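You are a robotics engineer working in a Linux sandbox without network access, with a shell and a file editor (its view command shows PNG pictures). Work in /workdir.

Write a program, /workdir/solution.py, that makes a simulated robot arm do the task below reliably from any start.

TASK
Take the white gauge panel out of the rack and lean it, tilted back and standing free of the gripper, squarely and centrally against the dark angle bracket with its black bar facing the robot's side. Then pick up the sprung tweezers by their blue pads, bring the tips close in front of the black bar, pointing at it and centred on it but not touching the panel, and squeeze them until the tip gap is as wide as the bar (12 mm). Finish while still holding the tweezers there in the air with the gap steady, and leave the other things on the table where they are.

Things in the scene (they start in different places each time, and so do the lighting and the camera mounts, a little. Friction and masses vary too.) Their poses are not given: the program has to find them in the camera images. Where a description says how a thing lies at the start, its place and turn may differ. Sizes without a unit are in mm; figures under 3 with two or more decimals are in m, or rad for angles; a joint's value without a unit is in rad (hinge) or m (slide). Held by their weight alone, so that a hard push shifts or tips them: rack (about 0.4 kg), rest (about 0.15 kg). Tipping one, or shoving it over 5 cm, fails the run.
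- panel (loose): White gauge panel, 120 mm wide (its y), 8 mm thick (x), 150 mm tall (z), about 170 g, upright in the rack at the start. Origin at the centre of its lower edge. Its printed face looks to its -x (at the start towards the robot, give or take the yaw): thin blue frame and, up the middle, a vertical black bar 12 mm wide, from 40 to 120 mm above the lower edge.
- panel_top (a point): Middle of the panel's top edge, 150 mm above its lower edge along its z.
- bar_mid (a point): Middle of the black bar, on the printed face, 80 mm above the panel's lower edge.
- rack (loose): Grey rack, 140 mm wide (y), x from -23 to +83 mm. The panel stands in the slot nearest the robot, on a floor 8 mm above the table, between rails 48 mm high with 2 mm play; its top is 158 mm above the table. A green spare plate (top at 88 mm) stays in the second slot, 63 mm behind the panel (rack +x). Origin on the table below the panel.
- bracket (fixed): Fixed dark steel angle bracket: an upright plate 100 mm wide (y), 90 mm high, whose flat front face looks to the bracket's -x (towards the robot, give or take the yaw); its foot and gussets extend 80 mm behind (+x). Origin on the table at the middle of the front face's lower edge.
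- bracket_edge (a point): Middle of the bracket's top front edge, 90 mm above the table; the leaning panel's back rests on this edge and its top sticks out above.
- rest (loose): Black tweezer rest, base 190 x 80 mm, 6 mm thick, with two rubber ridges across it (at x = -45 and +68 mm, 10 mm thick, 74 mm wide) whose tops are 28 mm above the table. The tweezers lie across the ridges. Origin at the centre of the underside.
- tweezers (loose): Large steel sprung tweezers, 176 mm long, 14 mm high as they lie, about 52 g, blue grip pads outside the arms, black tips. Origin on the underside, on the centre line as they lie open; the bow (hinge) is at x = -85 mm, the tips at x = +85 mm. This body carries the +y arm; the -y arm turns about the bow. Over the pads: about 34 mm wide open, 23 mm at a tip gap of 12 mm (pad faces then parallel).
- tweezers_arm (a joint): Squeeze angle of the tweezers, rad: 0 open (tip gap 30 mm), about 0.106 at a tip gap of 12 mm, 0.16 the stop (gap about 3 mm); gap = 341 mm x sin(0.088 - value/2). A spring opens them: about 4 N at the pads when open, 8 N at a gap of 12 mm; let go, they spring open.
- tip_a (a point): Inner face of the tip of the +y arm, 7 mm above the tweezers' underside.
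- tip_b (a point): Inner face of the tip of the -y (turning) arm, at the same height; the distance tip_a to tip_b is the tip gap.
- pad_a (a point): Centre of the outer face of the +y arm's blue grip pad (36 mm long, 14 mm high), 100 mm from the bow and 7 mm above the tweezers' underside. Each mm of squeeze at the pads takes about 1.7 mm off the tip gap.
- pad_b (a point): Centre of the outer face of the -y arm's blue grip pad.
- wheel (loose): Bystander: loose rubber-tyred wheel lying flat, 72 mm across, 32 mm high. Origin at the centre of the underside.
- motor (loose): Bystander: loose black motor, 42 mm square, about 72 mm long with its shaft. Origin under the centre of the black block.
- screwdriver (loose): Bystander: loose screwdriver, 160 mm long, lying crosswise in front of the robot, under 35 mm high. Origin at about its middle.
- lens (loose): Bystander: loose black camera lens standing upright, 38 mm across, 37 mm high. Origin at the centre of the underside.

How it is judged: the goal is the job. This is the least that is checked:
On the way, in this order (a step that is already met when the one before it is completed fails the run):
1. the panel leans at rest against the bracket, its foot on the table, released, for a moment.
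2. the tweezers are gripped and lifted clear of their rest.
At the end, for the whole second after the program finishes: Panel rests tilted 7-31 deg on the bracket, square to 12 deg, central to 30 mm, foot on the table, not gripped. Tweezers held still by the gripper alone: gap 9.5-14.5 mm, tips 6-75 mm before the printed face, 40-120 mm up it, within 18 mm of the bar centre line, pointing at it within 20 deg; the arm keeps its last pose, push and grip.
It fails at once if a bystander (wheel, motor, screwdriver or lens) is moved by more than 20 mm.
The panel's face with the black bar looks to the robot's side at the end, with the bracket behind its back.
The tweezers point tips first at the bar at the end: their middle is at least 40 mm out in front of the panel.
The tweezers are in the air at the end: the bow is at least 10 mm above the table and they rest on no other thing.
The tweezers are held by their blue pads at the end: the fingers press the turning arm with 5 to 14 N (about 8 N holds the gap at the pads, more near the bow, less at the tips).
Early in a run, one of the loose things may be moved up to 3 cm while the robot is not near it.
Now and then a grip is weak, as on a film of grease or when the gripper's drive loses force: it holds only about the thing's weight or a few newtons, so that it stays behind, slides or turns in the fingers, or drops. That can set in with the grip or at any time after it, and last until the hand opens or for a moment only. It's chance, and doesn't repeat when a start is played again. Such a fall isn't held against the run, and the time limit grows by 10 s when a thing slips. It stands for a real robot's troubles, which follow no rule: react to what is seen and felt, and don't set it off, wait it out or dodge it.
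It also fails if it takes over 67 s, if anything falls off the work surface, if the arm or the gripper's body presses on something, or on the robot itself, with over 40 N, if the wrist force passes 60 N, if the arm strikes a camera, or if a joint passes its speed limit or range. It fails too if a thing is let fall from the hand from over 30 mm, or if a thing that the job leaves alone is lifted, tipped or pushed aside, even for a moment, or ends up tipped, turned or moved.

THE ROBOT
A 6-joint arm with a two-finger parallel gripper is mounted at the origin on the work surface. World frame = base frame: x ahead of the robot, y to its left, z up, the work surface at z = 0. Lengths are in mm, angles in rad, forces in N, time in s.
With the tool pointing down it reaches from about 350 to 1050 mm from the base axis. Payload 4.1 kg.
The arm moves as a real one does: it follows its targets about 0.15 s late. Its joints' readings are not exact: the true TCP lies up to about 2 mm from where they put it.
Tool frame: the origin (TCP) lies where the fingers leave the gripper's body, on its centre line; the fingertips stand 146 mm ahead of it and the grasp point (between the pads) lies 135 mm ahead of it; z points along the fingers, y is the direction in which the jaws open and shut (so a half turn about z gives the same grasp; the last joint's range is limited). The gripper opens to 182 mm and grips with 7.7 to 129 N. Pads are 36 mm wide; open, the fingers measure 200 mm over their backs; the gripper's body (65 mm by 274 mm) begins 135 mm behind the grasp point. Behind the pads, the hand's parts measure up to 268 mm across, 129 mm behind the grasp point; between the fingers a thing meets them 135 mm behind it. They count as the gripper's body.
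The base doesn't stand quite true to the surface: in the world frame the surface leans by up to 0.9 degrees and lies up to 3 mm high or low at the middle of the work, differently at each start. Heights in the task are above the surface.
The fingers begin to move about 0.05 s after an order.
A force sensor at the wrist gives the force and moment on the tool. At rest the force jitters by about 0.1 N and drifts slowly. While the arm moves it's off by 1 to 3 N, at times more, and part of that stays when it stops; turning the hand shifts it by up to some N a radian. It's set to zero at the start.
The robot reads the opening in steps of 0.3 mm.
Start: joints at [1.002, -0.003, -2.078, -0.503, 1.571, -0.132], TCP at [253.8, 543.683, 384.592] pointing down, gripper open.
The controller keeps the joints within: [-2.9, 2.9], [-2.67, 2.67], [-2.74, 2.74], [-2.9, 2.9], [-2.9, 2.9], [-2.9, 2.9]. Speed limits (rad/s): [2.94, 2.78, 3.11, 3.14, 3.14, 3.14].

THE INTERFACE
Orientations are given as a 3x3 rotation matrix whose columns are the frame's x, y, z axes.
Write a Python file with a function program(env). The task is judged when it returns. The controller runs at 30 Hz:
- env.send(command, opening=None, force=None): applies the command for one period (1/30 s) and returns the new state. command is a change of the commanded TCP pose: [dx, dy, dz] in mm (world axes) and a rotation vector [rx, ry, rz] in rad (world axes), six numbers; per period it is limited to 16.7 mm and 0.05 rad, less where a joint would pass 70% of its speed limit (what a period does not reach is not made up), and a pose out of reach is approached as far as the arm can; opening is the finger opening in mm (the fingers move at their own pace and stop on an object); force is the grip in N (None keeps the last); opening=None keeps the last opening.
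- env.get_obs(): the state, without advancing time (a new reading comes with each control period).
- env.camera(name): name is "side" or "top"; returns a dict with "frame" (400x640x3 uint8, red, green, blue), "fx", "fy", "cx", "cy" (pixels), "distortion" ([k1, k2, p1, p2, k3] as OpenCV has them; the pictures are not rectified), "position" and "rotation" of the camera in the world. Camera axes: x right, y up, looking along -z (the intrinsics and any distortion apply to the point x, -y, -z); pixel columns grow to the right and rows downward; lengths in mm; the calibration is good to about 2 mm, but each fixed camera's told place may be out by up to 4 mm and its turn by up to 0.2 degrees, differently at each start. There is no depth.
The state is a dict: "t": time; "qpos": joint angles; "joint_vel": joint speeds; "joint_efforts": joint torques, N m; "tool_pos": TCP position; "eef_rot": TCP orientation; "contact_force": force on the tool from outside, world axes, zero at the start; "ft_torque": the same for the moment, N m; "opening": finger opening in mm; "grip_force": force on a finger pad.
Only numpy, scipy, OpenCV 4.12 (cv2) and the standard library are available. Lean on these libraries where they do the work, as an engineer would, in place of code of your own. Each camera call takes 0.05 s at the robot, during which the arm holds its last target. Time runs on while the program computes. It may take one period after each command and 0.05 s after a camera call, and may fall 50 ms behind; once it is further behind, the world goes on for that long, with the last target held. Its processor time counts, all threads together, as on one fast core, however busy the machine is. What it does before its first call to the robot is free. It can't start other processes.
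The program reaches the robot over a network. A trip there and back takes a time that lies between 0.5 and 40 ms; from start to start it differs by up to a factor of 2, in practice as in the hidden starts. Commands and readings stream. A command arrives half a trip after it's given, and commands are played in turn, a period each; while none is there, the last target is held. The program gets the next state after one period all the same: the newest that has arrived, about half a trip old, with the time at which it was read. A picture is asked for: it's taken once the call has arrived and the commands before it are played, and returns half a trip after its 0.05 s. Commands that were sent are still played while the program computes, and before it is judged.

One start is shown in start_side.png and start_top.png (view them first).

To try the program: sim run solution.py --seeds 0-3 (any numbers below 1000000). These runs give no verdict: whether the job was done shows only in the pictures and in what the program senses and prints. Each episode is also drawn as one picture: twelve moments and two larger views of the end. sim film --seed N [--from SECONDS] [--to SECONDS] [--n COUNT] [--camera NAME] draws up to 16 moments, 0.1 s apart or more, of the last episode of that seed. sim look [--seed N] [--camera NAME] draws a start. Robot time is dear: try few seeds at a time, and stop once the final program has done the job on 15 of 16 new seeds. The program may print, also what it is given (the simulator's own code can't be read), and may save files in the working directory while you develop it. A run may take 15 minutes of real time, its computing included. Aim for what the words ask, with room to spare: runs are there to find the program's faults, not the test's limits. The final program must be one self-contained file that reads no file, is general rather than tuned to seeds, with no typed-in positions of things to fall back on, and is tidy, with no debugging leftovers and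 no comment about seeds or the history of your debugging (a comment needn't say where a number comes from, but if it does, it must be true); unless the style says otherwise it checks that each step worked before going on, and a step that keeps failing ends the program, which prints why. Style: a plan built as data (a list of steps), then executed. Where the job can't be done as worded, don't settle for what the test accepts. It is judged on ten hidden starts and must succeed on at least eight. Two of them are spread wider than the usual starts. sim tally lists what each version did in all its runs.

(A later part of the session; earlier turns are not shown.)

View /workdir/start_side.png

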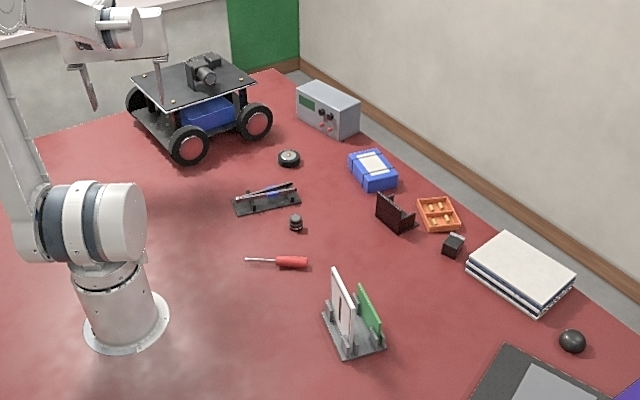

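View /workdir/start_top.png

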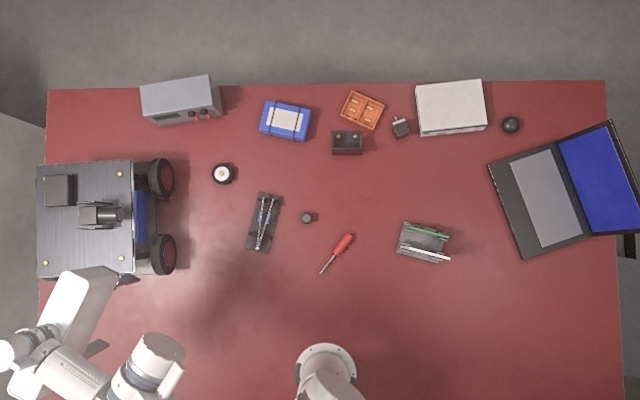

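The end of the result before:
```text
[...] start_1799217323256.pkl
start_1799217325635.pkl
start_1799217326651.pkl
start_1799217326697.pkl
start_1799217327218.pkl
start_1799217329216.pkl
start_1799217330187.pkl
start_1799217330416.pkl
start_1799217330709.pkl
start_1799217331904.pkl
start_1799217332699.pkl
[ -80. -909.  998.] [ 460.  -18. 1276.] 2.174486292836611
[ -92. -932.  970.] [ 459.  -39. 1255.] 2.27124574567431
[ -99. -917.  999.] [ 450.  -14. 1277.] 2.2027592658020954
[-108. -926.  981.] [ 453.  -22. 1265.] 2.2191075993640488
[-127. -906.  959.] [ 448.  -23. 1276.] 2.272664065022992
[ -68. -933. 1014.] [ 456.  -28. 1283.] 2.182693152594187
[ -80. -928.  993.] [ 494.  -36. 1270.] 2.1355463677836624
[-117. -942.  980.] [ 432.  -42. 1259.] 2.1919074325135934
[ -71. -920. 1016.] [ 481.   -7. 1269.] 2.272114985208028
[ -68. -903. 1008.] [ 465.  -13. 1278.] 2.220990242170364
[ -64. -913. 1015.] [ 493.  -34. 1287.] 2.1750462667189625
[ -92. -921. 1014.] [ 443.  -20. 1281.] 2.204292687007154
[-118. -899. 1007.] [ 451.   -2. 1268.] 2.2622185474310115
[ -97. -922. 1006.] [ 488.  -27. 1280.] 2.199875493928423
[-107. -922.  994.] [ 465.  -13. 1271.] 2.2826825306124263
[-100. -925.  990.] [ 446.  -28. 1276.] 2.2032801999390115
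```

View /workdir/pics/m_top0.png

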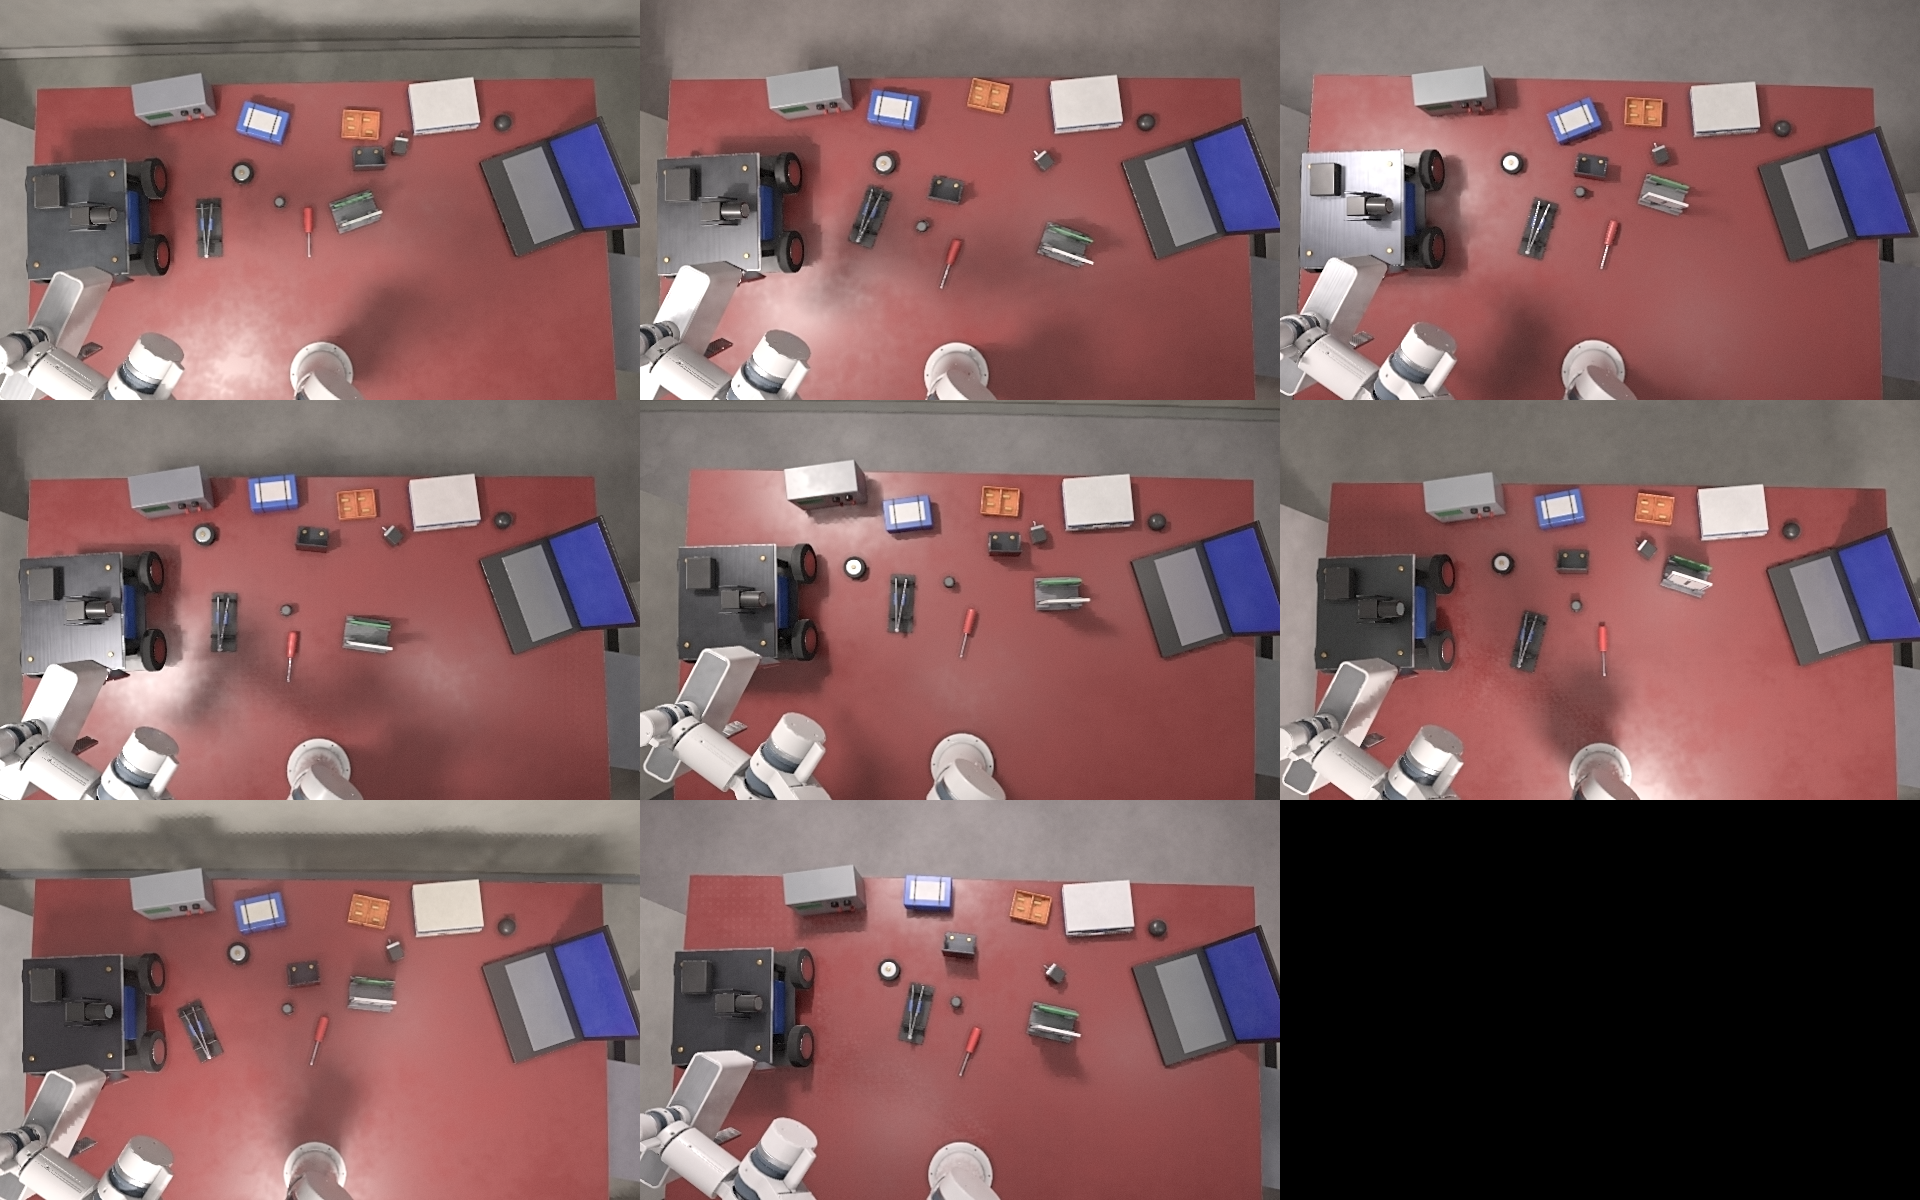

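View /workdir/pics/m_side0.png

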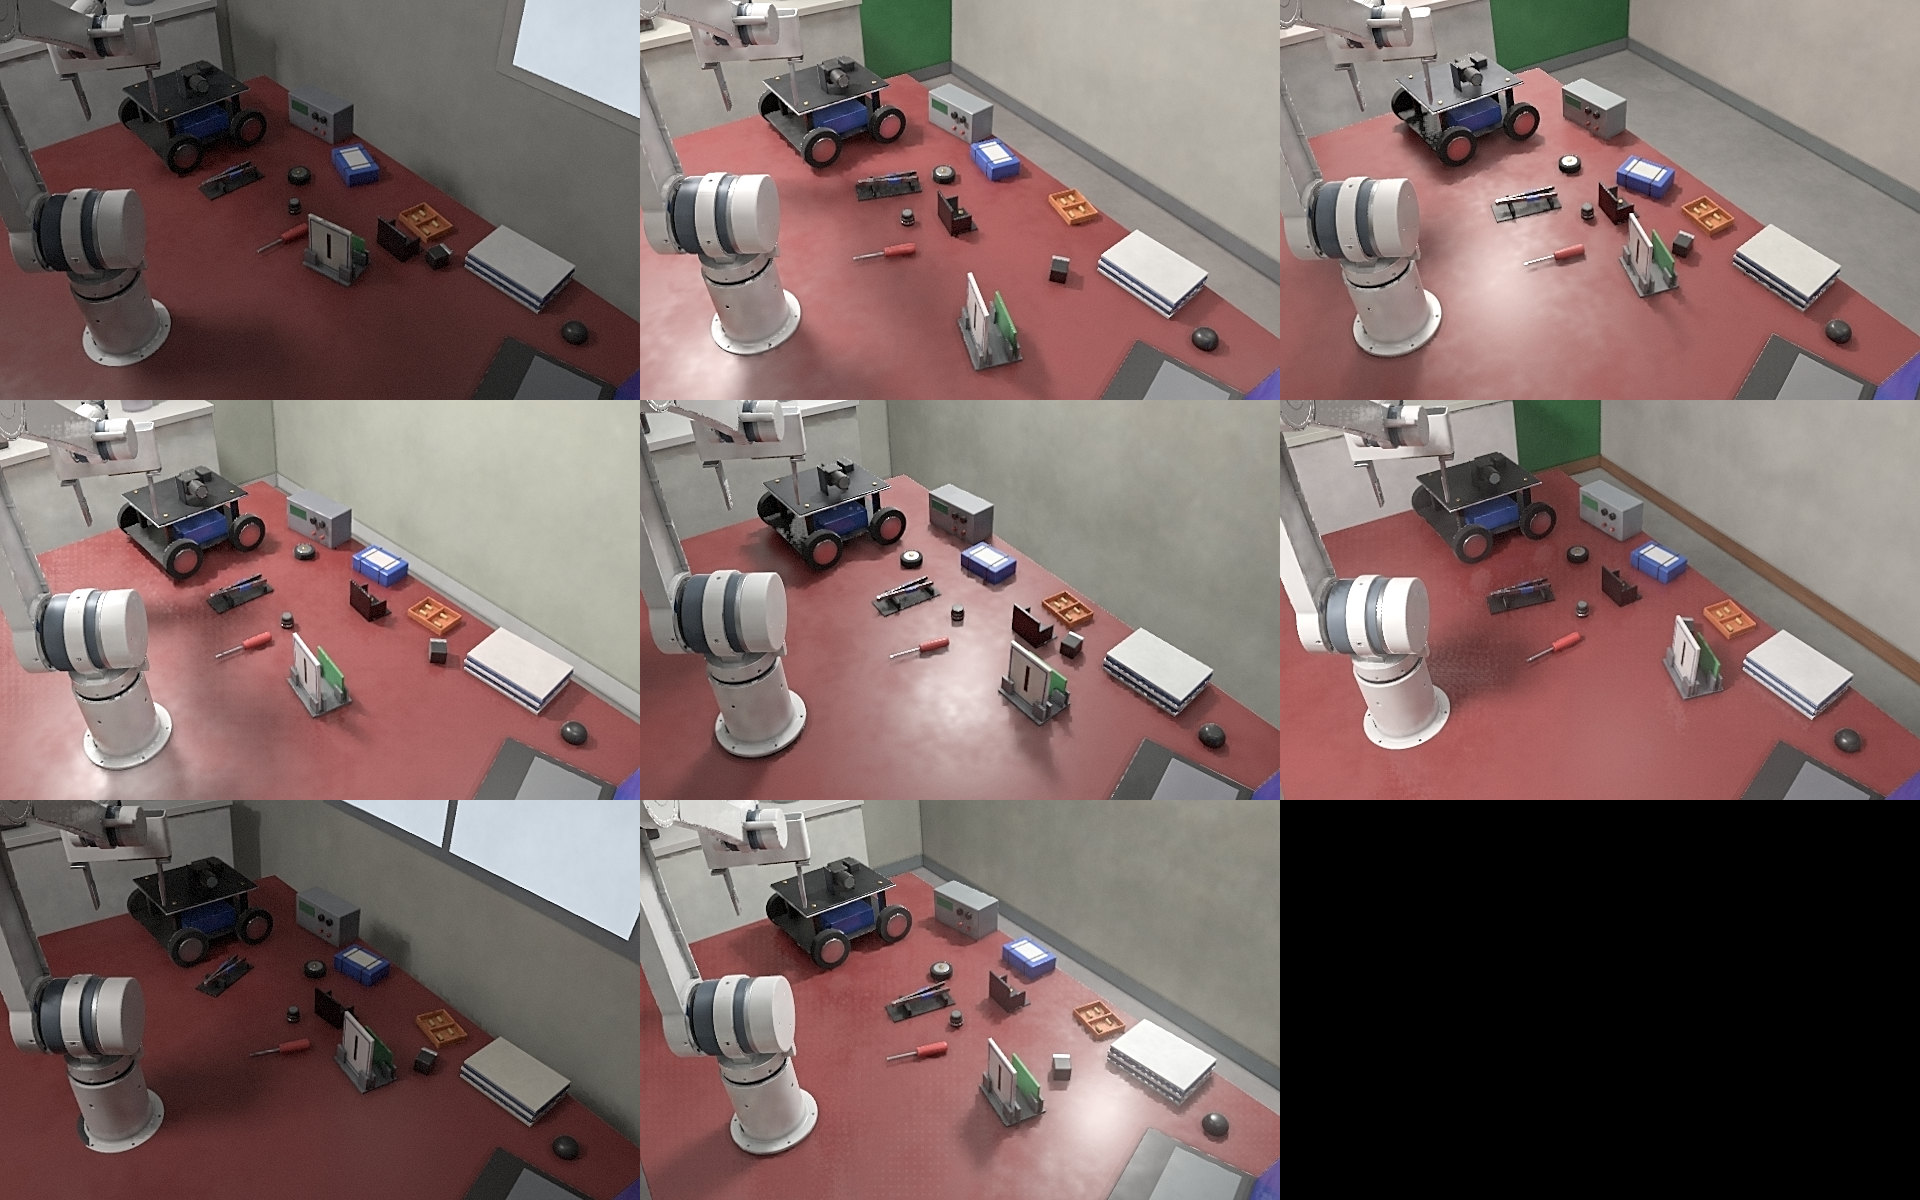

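```bash
cd /workdir; cat > z.py <<'E'
import pickle,glob,cv2,numpy as np
F=sorted(glob.glob('data/start_*'))
D=[pickle.load(open(f,'rb')) for f in F]
def av(d,n): return np.mean([c['frame'] for c in d[n]],0).astype(np.uint8)[...,::-1]
ims=[cv2.resize(av(D[i],'top')[120:280,180:470],None,fx=6,fy=6,interpolation=cv2.INTER_CUBIC) for i in (1,3)]
cv2.imwrite('pics/z1.png',np.vstack(ims))
ims=[cv2.resize(av(D[i],'side')[160:340,190:470],None,fx=6,fy=6,interpolation=cv2.INTER_CUBIC) for i in (7,3)]
cv2.imwrite('pics/z2.png',np.vstack(ims))
E
python3 z.py
```

View /workdir/pics/z1.png

View /workdir/pics/z2.png

View /workdir/pics/m_top1.png

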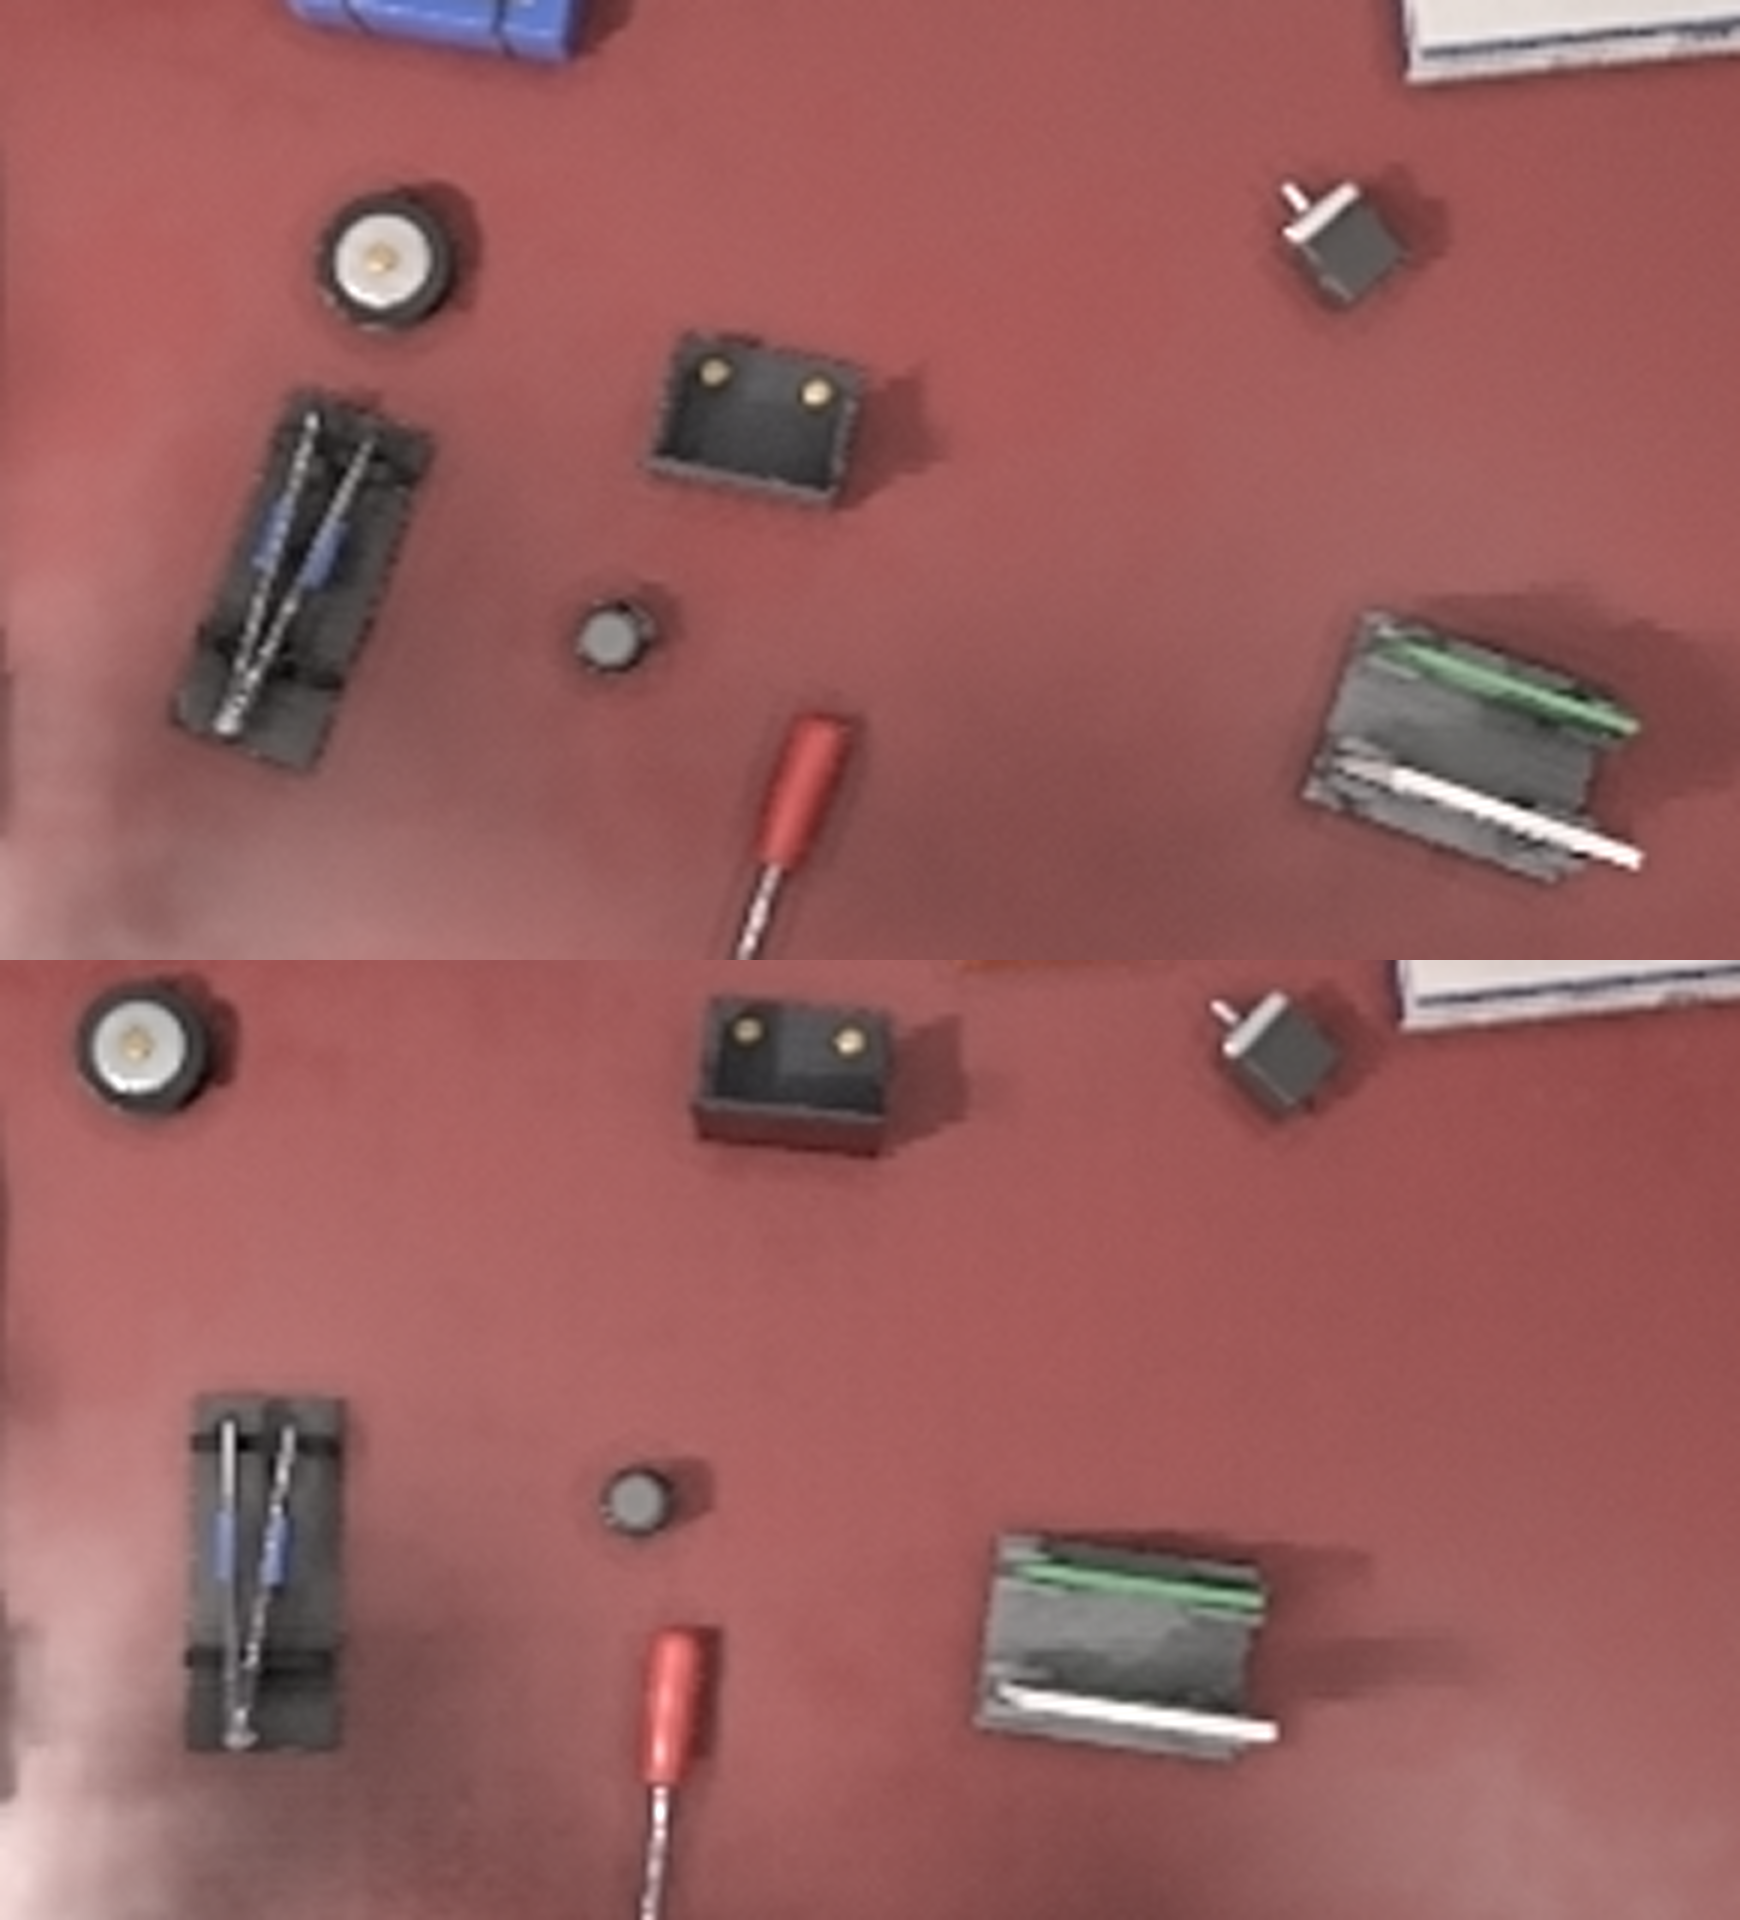

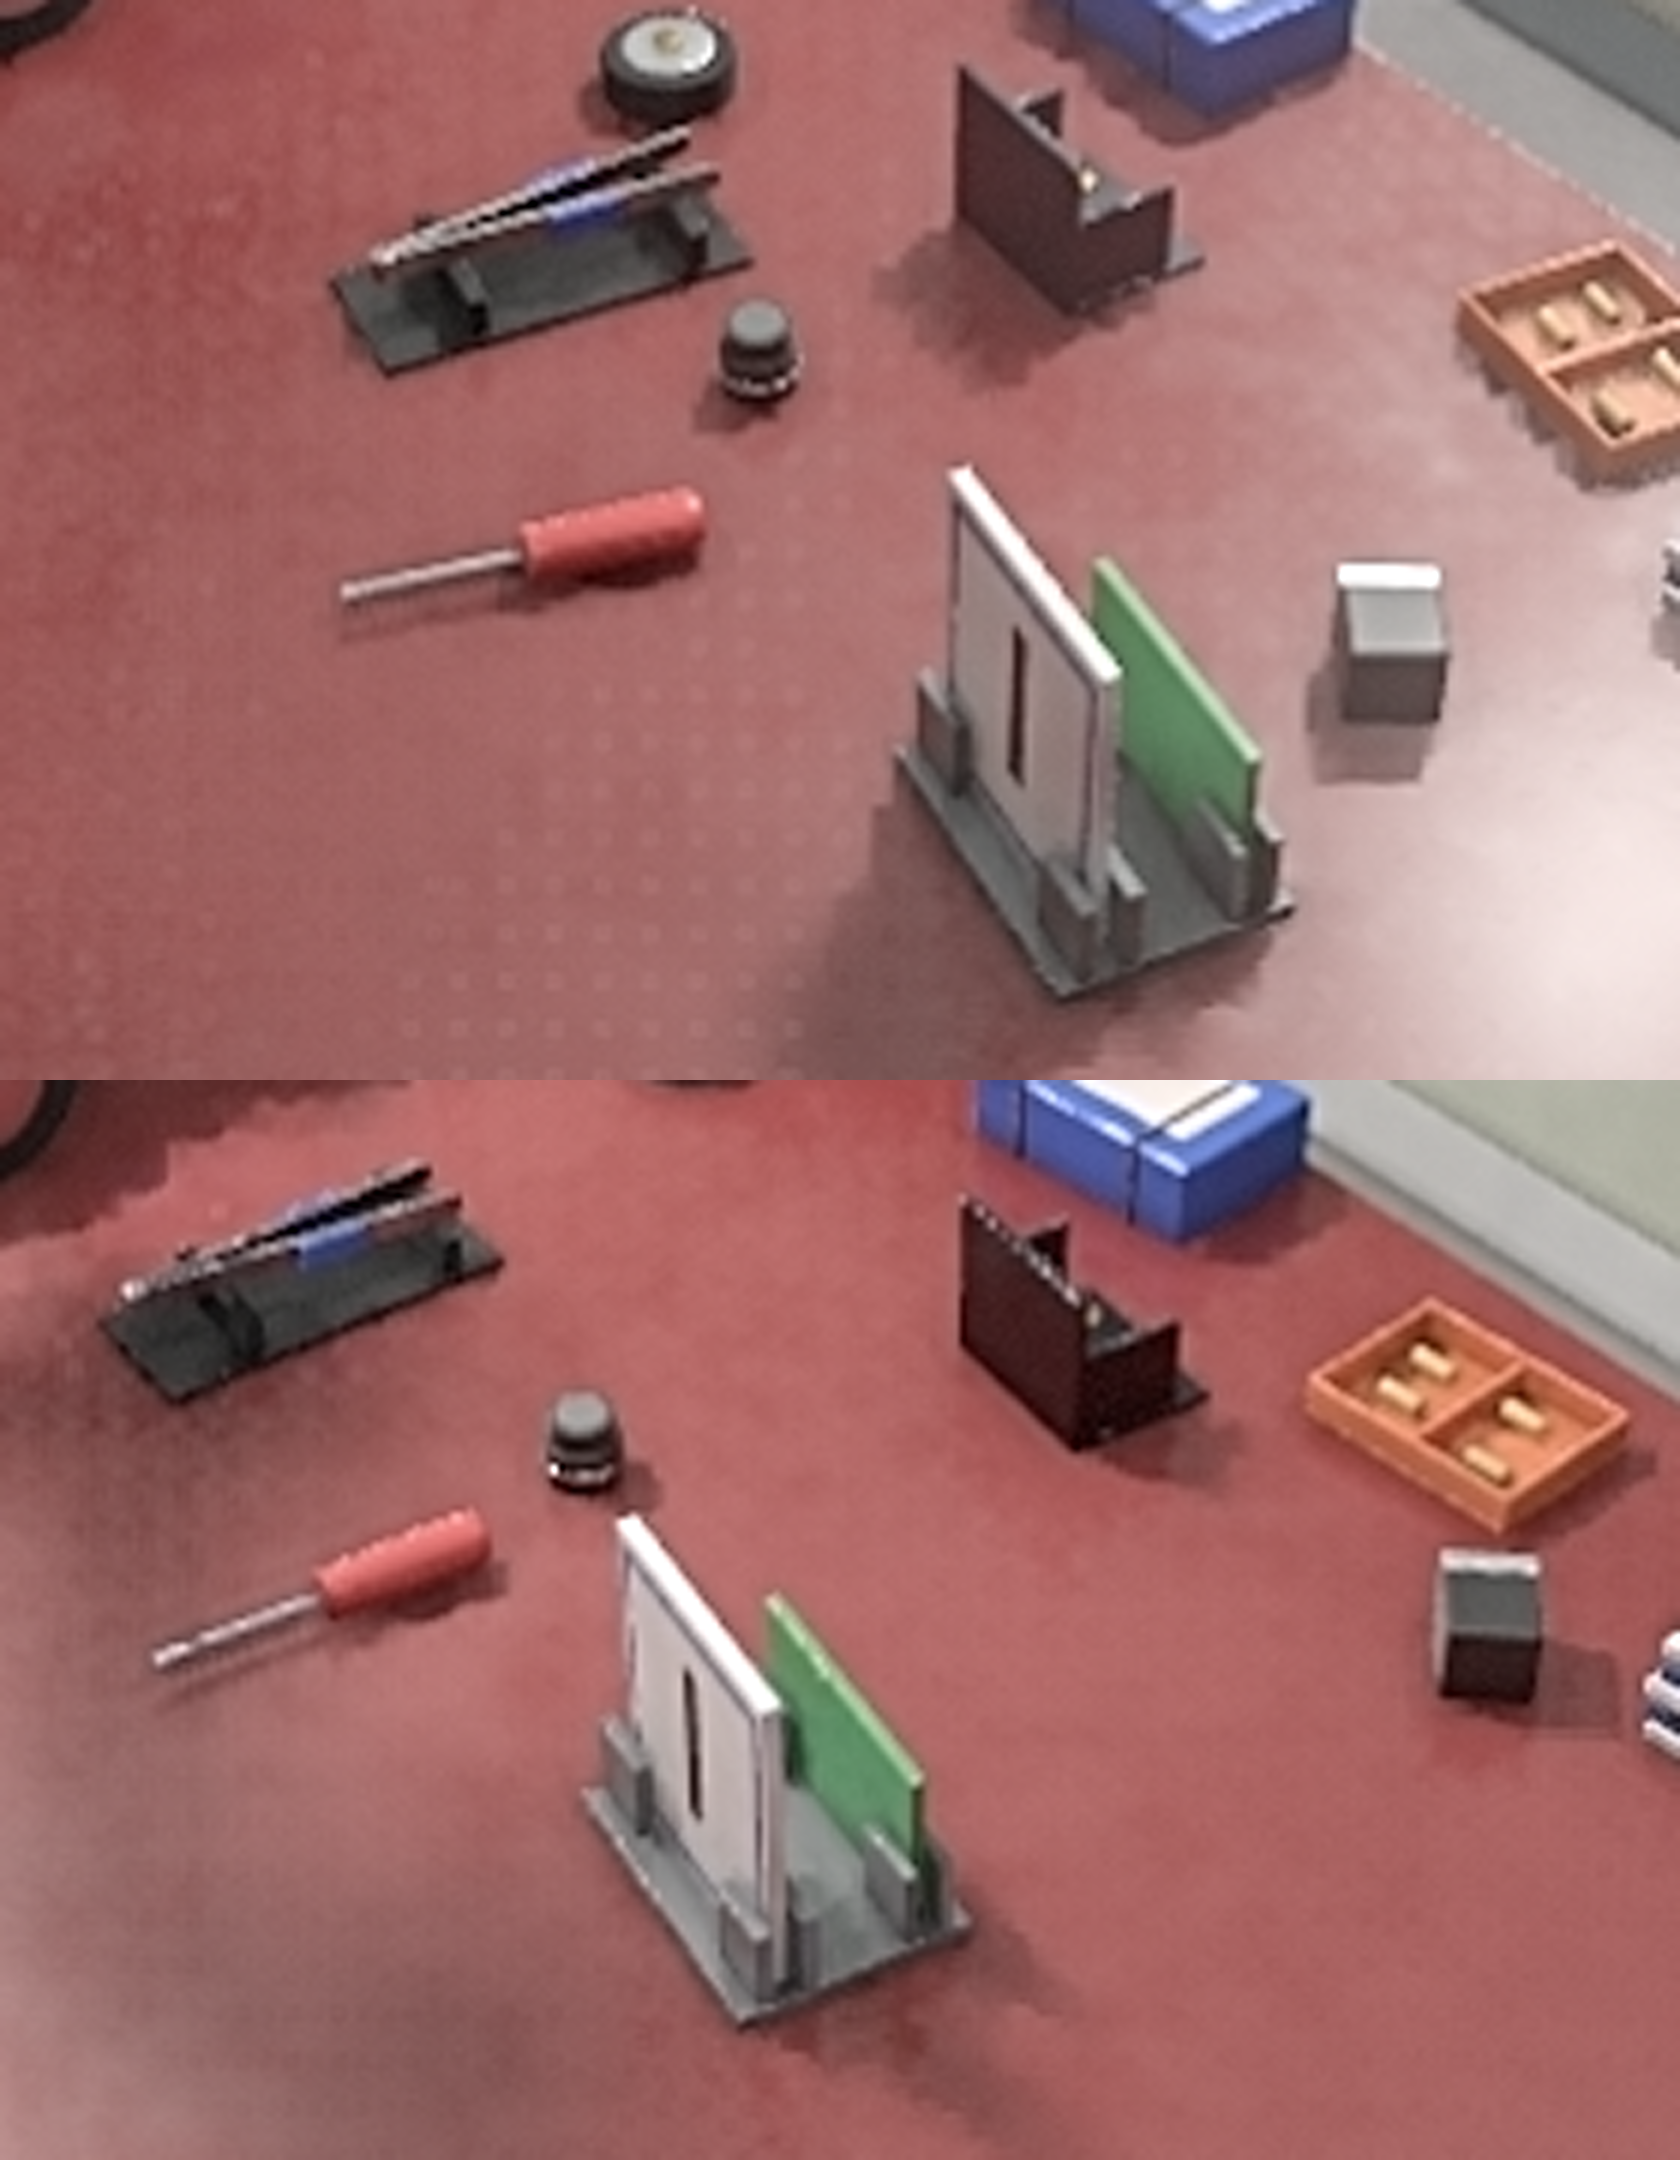

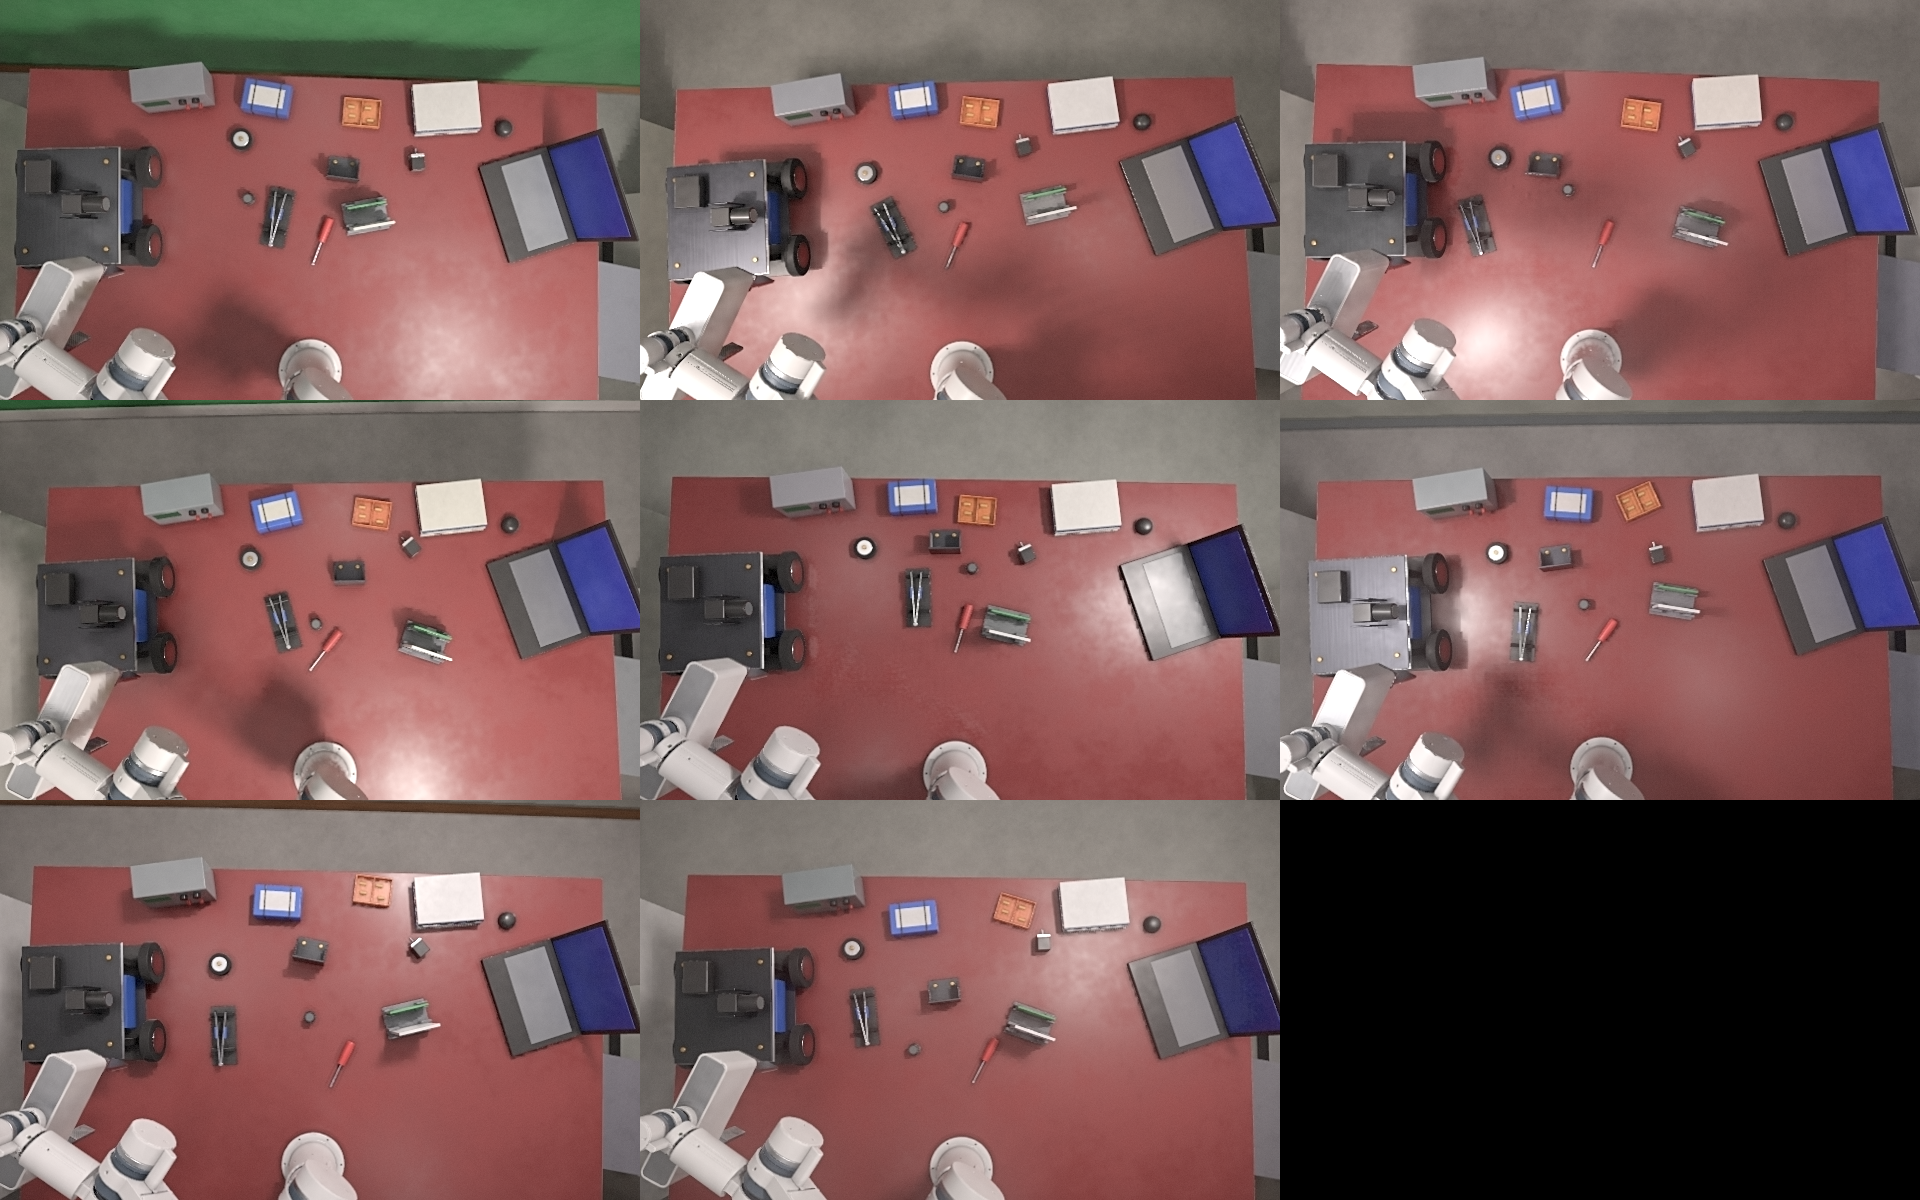

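```bash
cd /workdir; cat > vis.py <<'E'
import itertools
import cv2
import numpy as np
from scipy.optimize import minimize
from scipy.spatial.transform import Rotation

def rot(axis, angle):
    return Rotation.from_euler(axis, angle).as_matrix()

class Pose:
    def __init__(self, p, R):
        self.p, self.R = np.asarray(p, float), R
    def at(self, local):
        return self.p + np.asarray(local, float) @ self.R.T
    def local(self, world):
        return (np.asarray(world, float) - self.p) @ self.R
    @property
    def yaw(self):
        return np.arctan2(-self.R[0, 1], self.R[1, 1])

def box(x, y, z, yaw=0.0, pivot=(0,0,0)):
    lo, hi = np.array([x, y, z], float).T
    R = rot('z', yaw)
    return Pose(pivot + R @ ((lo + hi) / 2), R), (hi - lo) / 2

class View:
    def __init__(self, shots):
        s = shots[0]
        self.rgb = np.mean([k['frame'] for k in shots], axis=0, dtype=np.float32)
        self.eye = np.asarray(s['position'], float)
        self.R = np.asarray(s['rotation']) * [1, -1, -1]
        self.K = np.array([[s['fx'], 0, s['cx']], [0, s['fy'], s['cy']], [0, 0, 1]])
        self.dist = np.asarray(s['distortion'], float)
    def project(self, pts):
        c = (pts - self.eye) @ self.R
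        u = c[..., :2] / c[..., 2:]
        r2 = (u * u).sum(-1, keepdims=True)
        k1,k2,_,_,k3=self.dist
        return u * (1 + r2 * (k1 + r2*(k2+r2*k3))) * self.K.diagonal()[:2] + self.K[:2, 2]
    def on_plane(self, px, z):
        u = cv2.undistortPoints(np.asarray(px, float).reshape(-1, 1, 2), self.K, self.dist)[:, 0]
        d = np.c_[u, np.ones(len(u))] @ self.R.T
        return self.eye + d * ((z - self.eye[2]) / d[:, 2:])
E
cat > t1.py <<'E'
from vis import *
import pickle,glob
D=[pickle.load(open(f,'rb')) for f in sorted(glob.glob('data/start_*'))]
def tri(a,pa,b,pb):
    A=np.zeros((3,3));r=np.zeros(3)
    for v,p in((a,pa),(b,pb)):
        d=v.on_plane(p,0)[0]-v.eye;d/=np.linalg.norm(d);M=np.eye(3)-np.outer(d,d);A+=M;r+=M@v.eye
    return np.linalg.solve(A,r).round()
t,s=View(D[3]['top']),View(D[3]['side'])
print('bracket top corners',tri(t,(180+693/6,120+(1102-960)/6),s,(190+962/6,160+(1197-1080)/6)),tri(t,(180+885/6,120+(1120-960)/6),s,(190+1083/6,160+(1310-1080)/6)))
print('bolts',t.on_plane([(180+748/6,120+68/6),(180+850/6,120+80/6)],10))
print('table',t.on_plane([(30,78),(595,78),(620,399)],0))
ims=[]
for d in (D[3],D[7]):
  ims.append(np.hstack([cv2.resize(View(d[n]).rgb[:300,:300,::-1].astype(np.uint8),None,fx=3,fy=3,interpolation=cv2.INTER_CUBIC) for n in('top','side')]))
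cv2.imwrite('pics/z1.png',ims[0])
# feature maps
rows=[]
for i in (0,2,4,6,12):
    v=View(D[i]['top']);r,g,b=cv2.split(v.rgb);S=r+g+b+30
    f=[(r-g)/S*4,(g-r)/S*10,(b-np.maximum(r,g))/S*10,(g-b)/S*10]
    rows.append(np.hstack([x[60:300,100:520] for x in f]))
cv2.imwrite('pics/z2.png',np.clip(np.vstack(rows)*255,0,255).astype(np.uint8))
E
python3 t1.py
```

View /workdir/pics/z1.png

View /workdir/pics/z2.png

```text
bracket top corners [705.  61.  93.] [696. -36.  88.]
bolts [[764.28925329  36.34098917  10.        ]
 [756.90077727 -19.04538424  10.        ]]
table [[ 962.9942253   954.25935133    0.        ]
 [ 937.59109039 -940.88626056    0.        ]
 [-116.1151342  -966.63527554    0.        ]]
```

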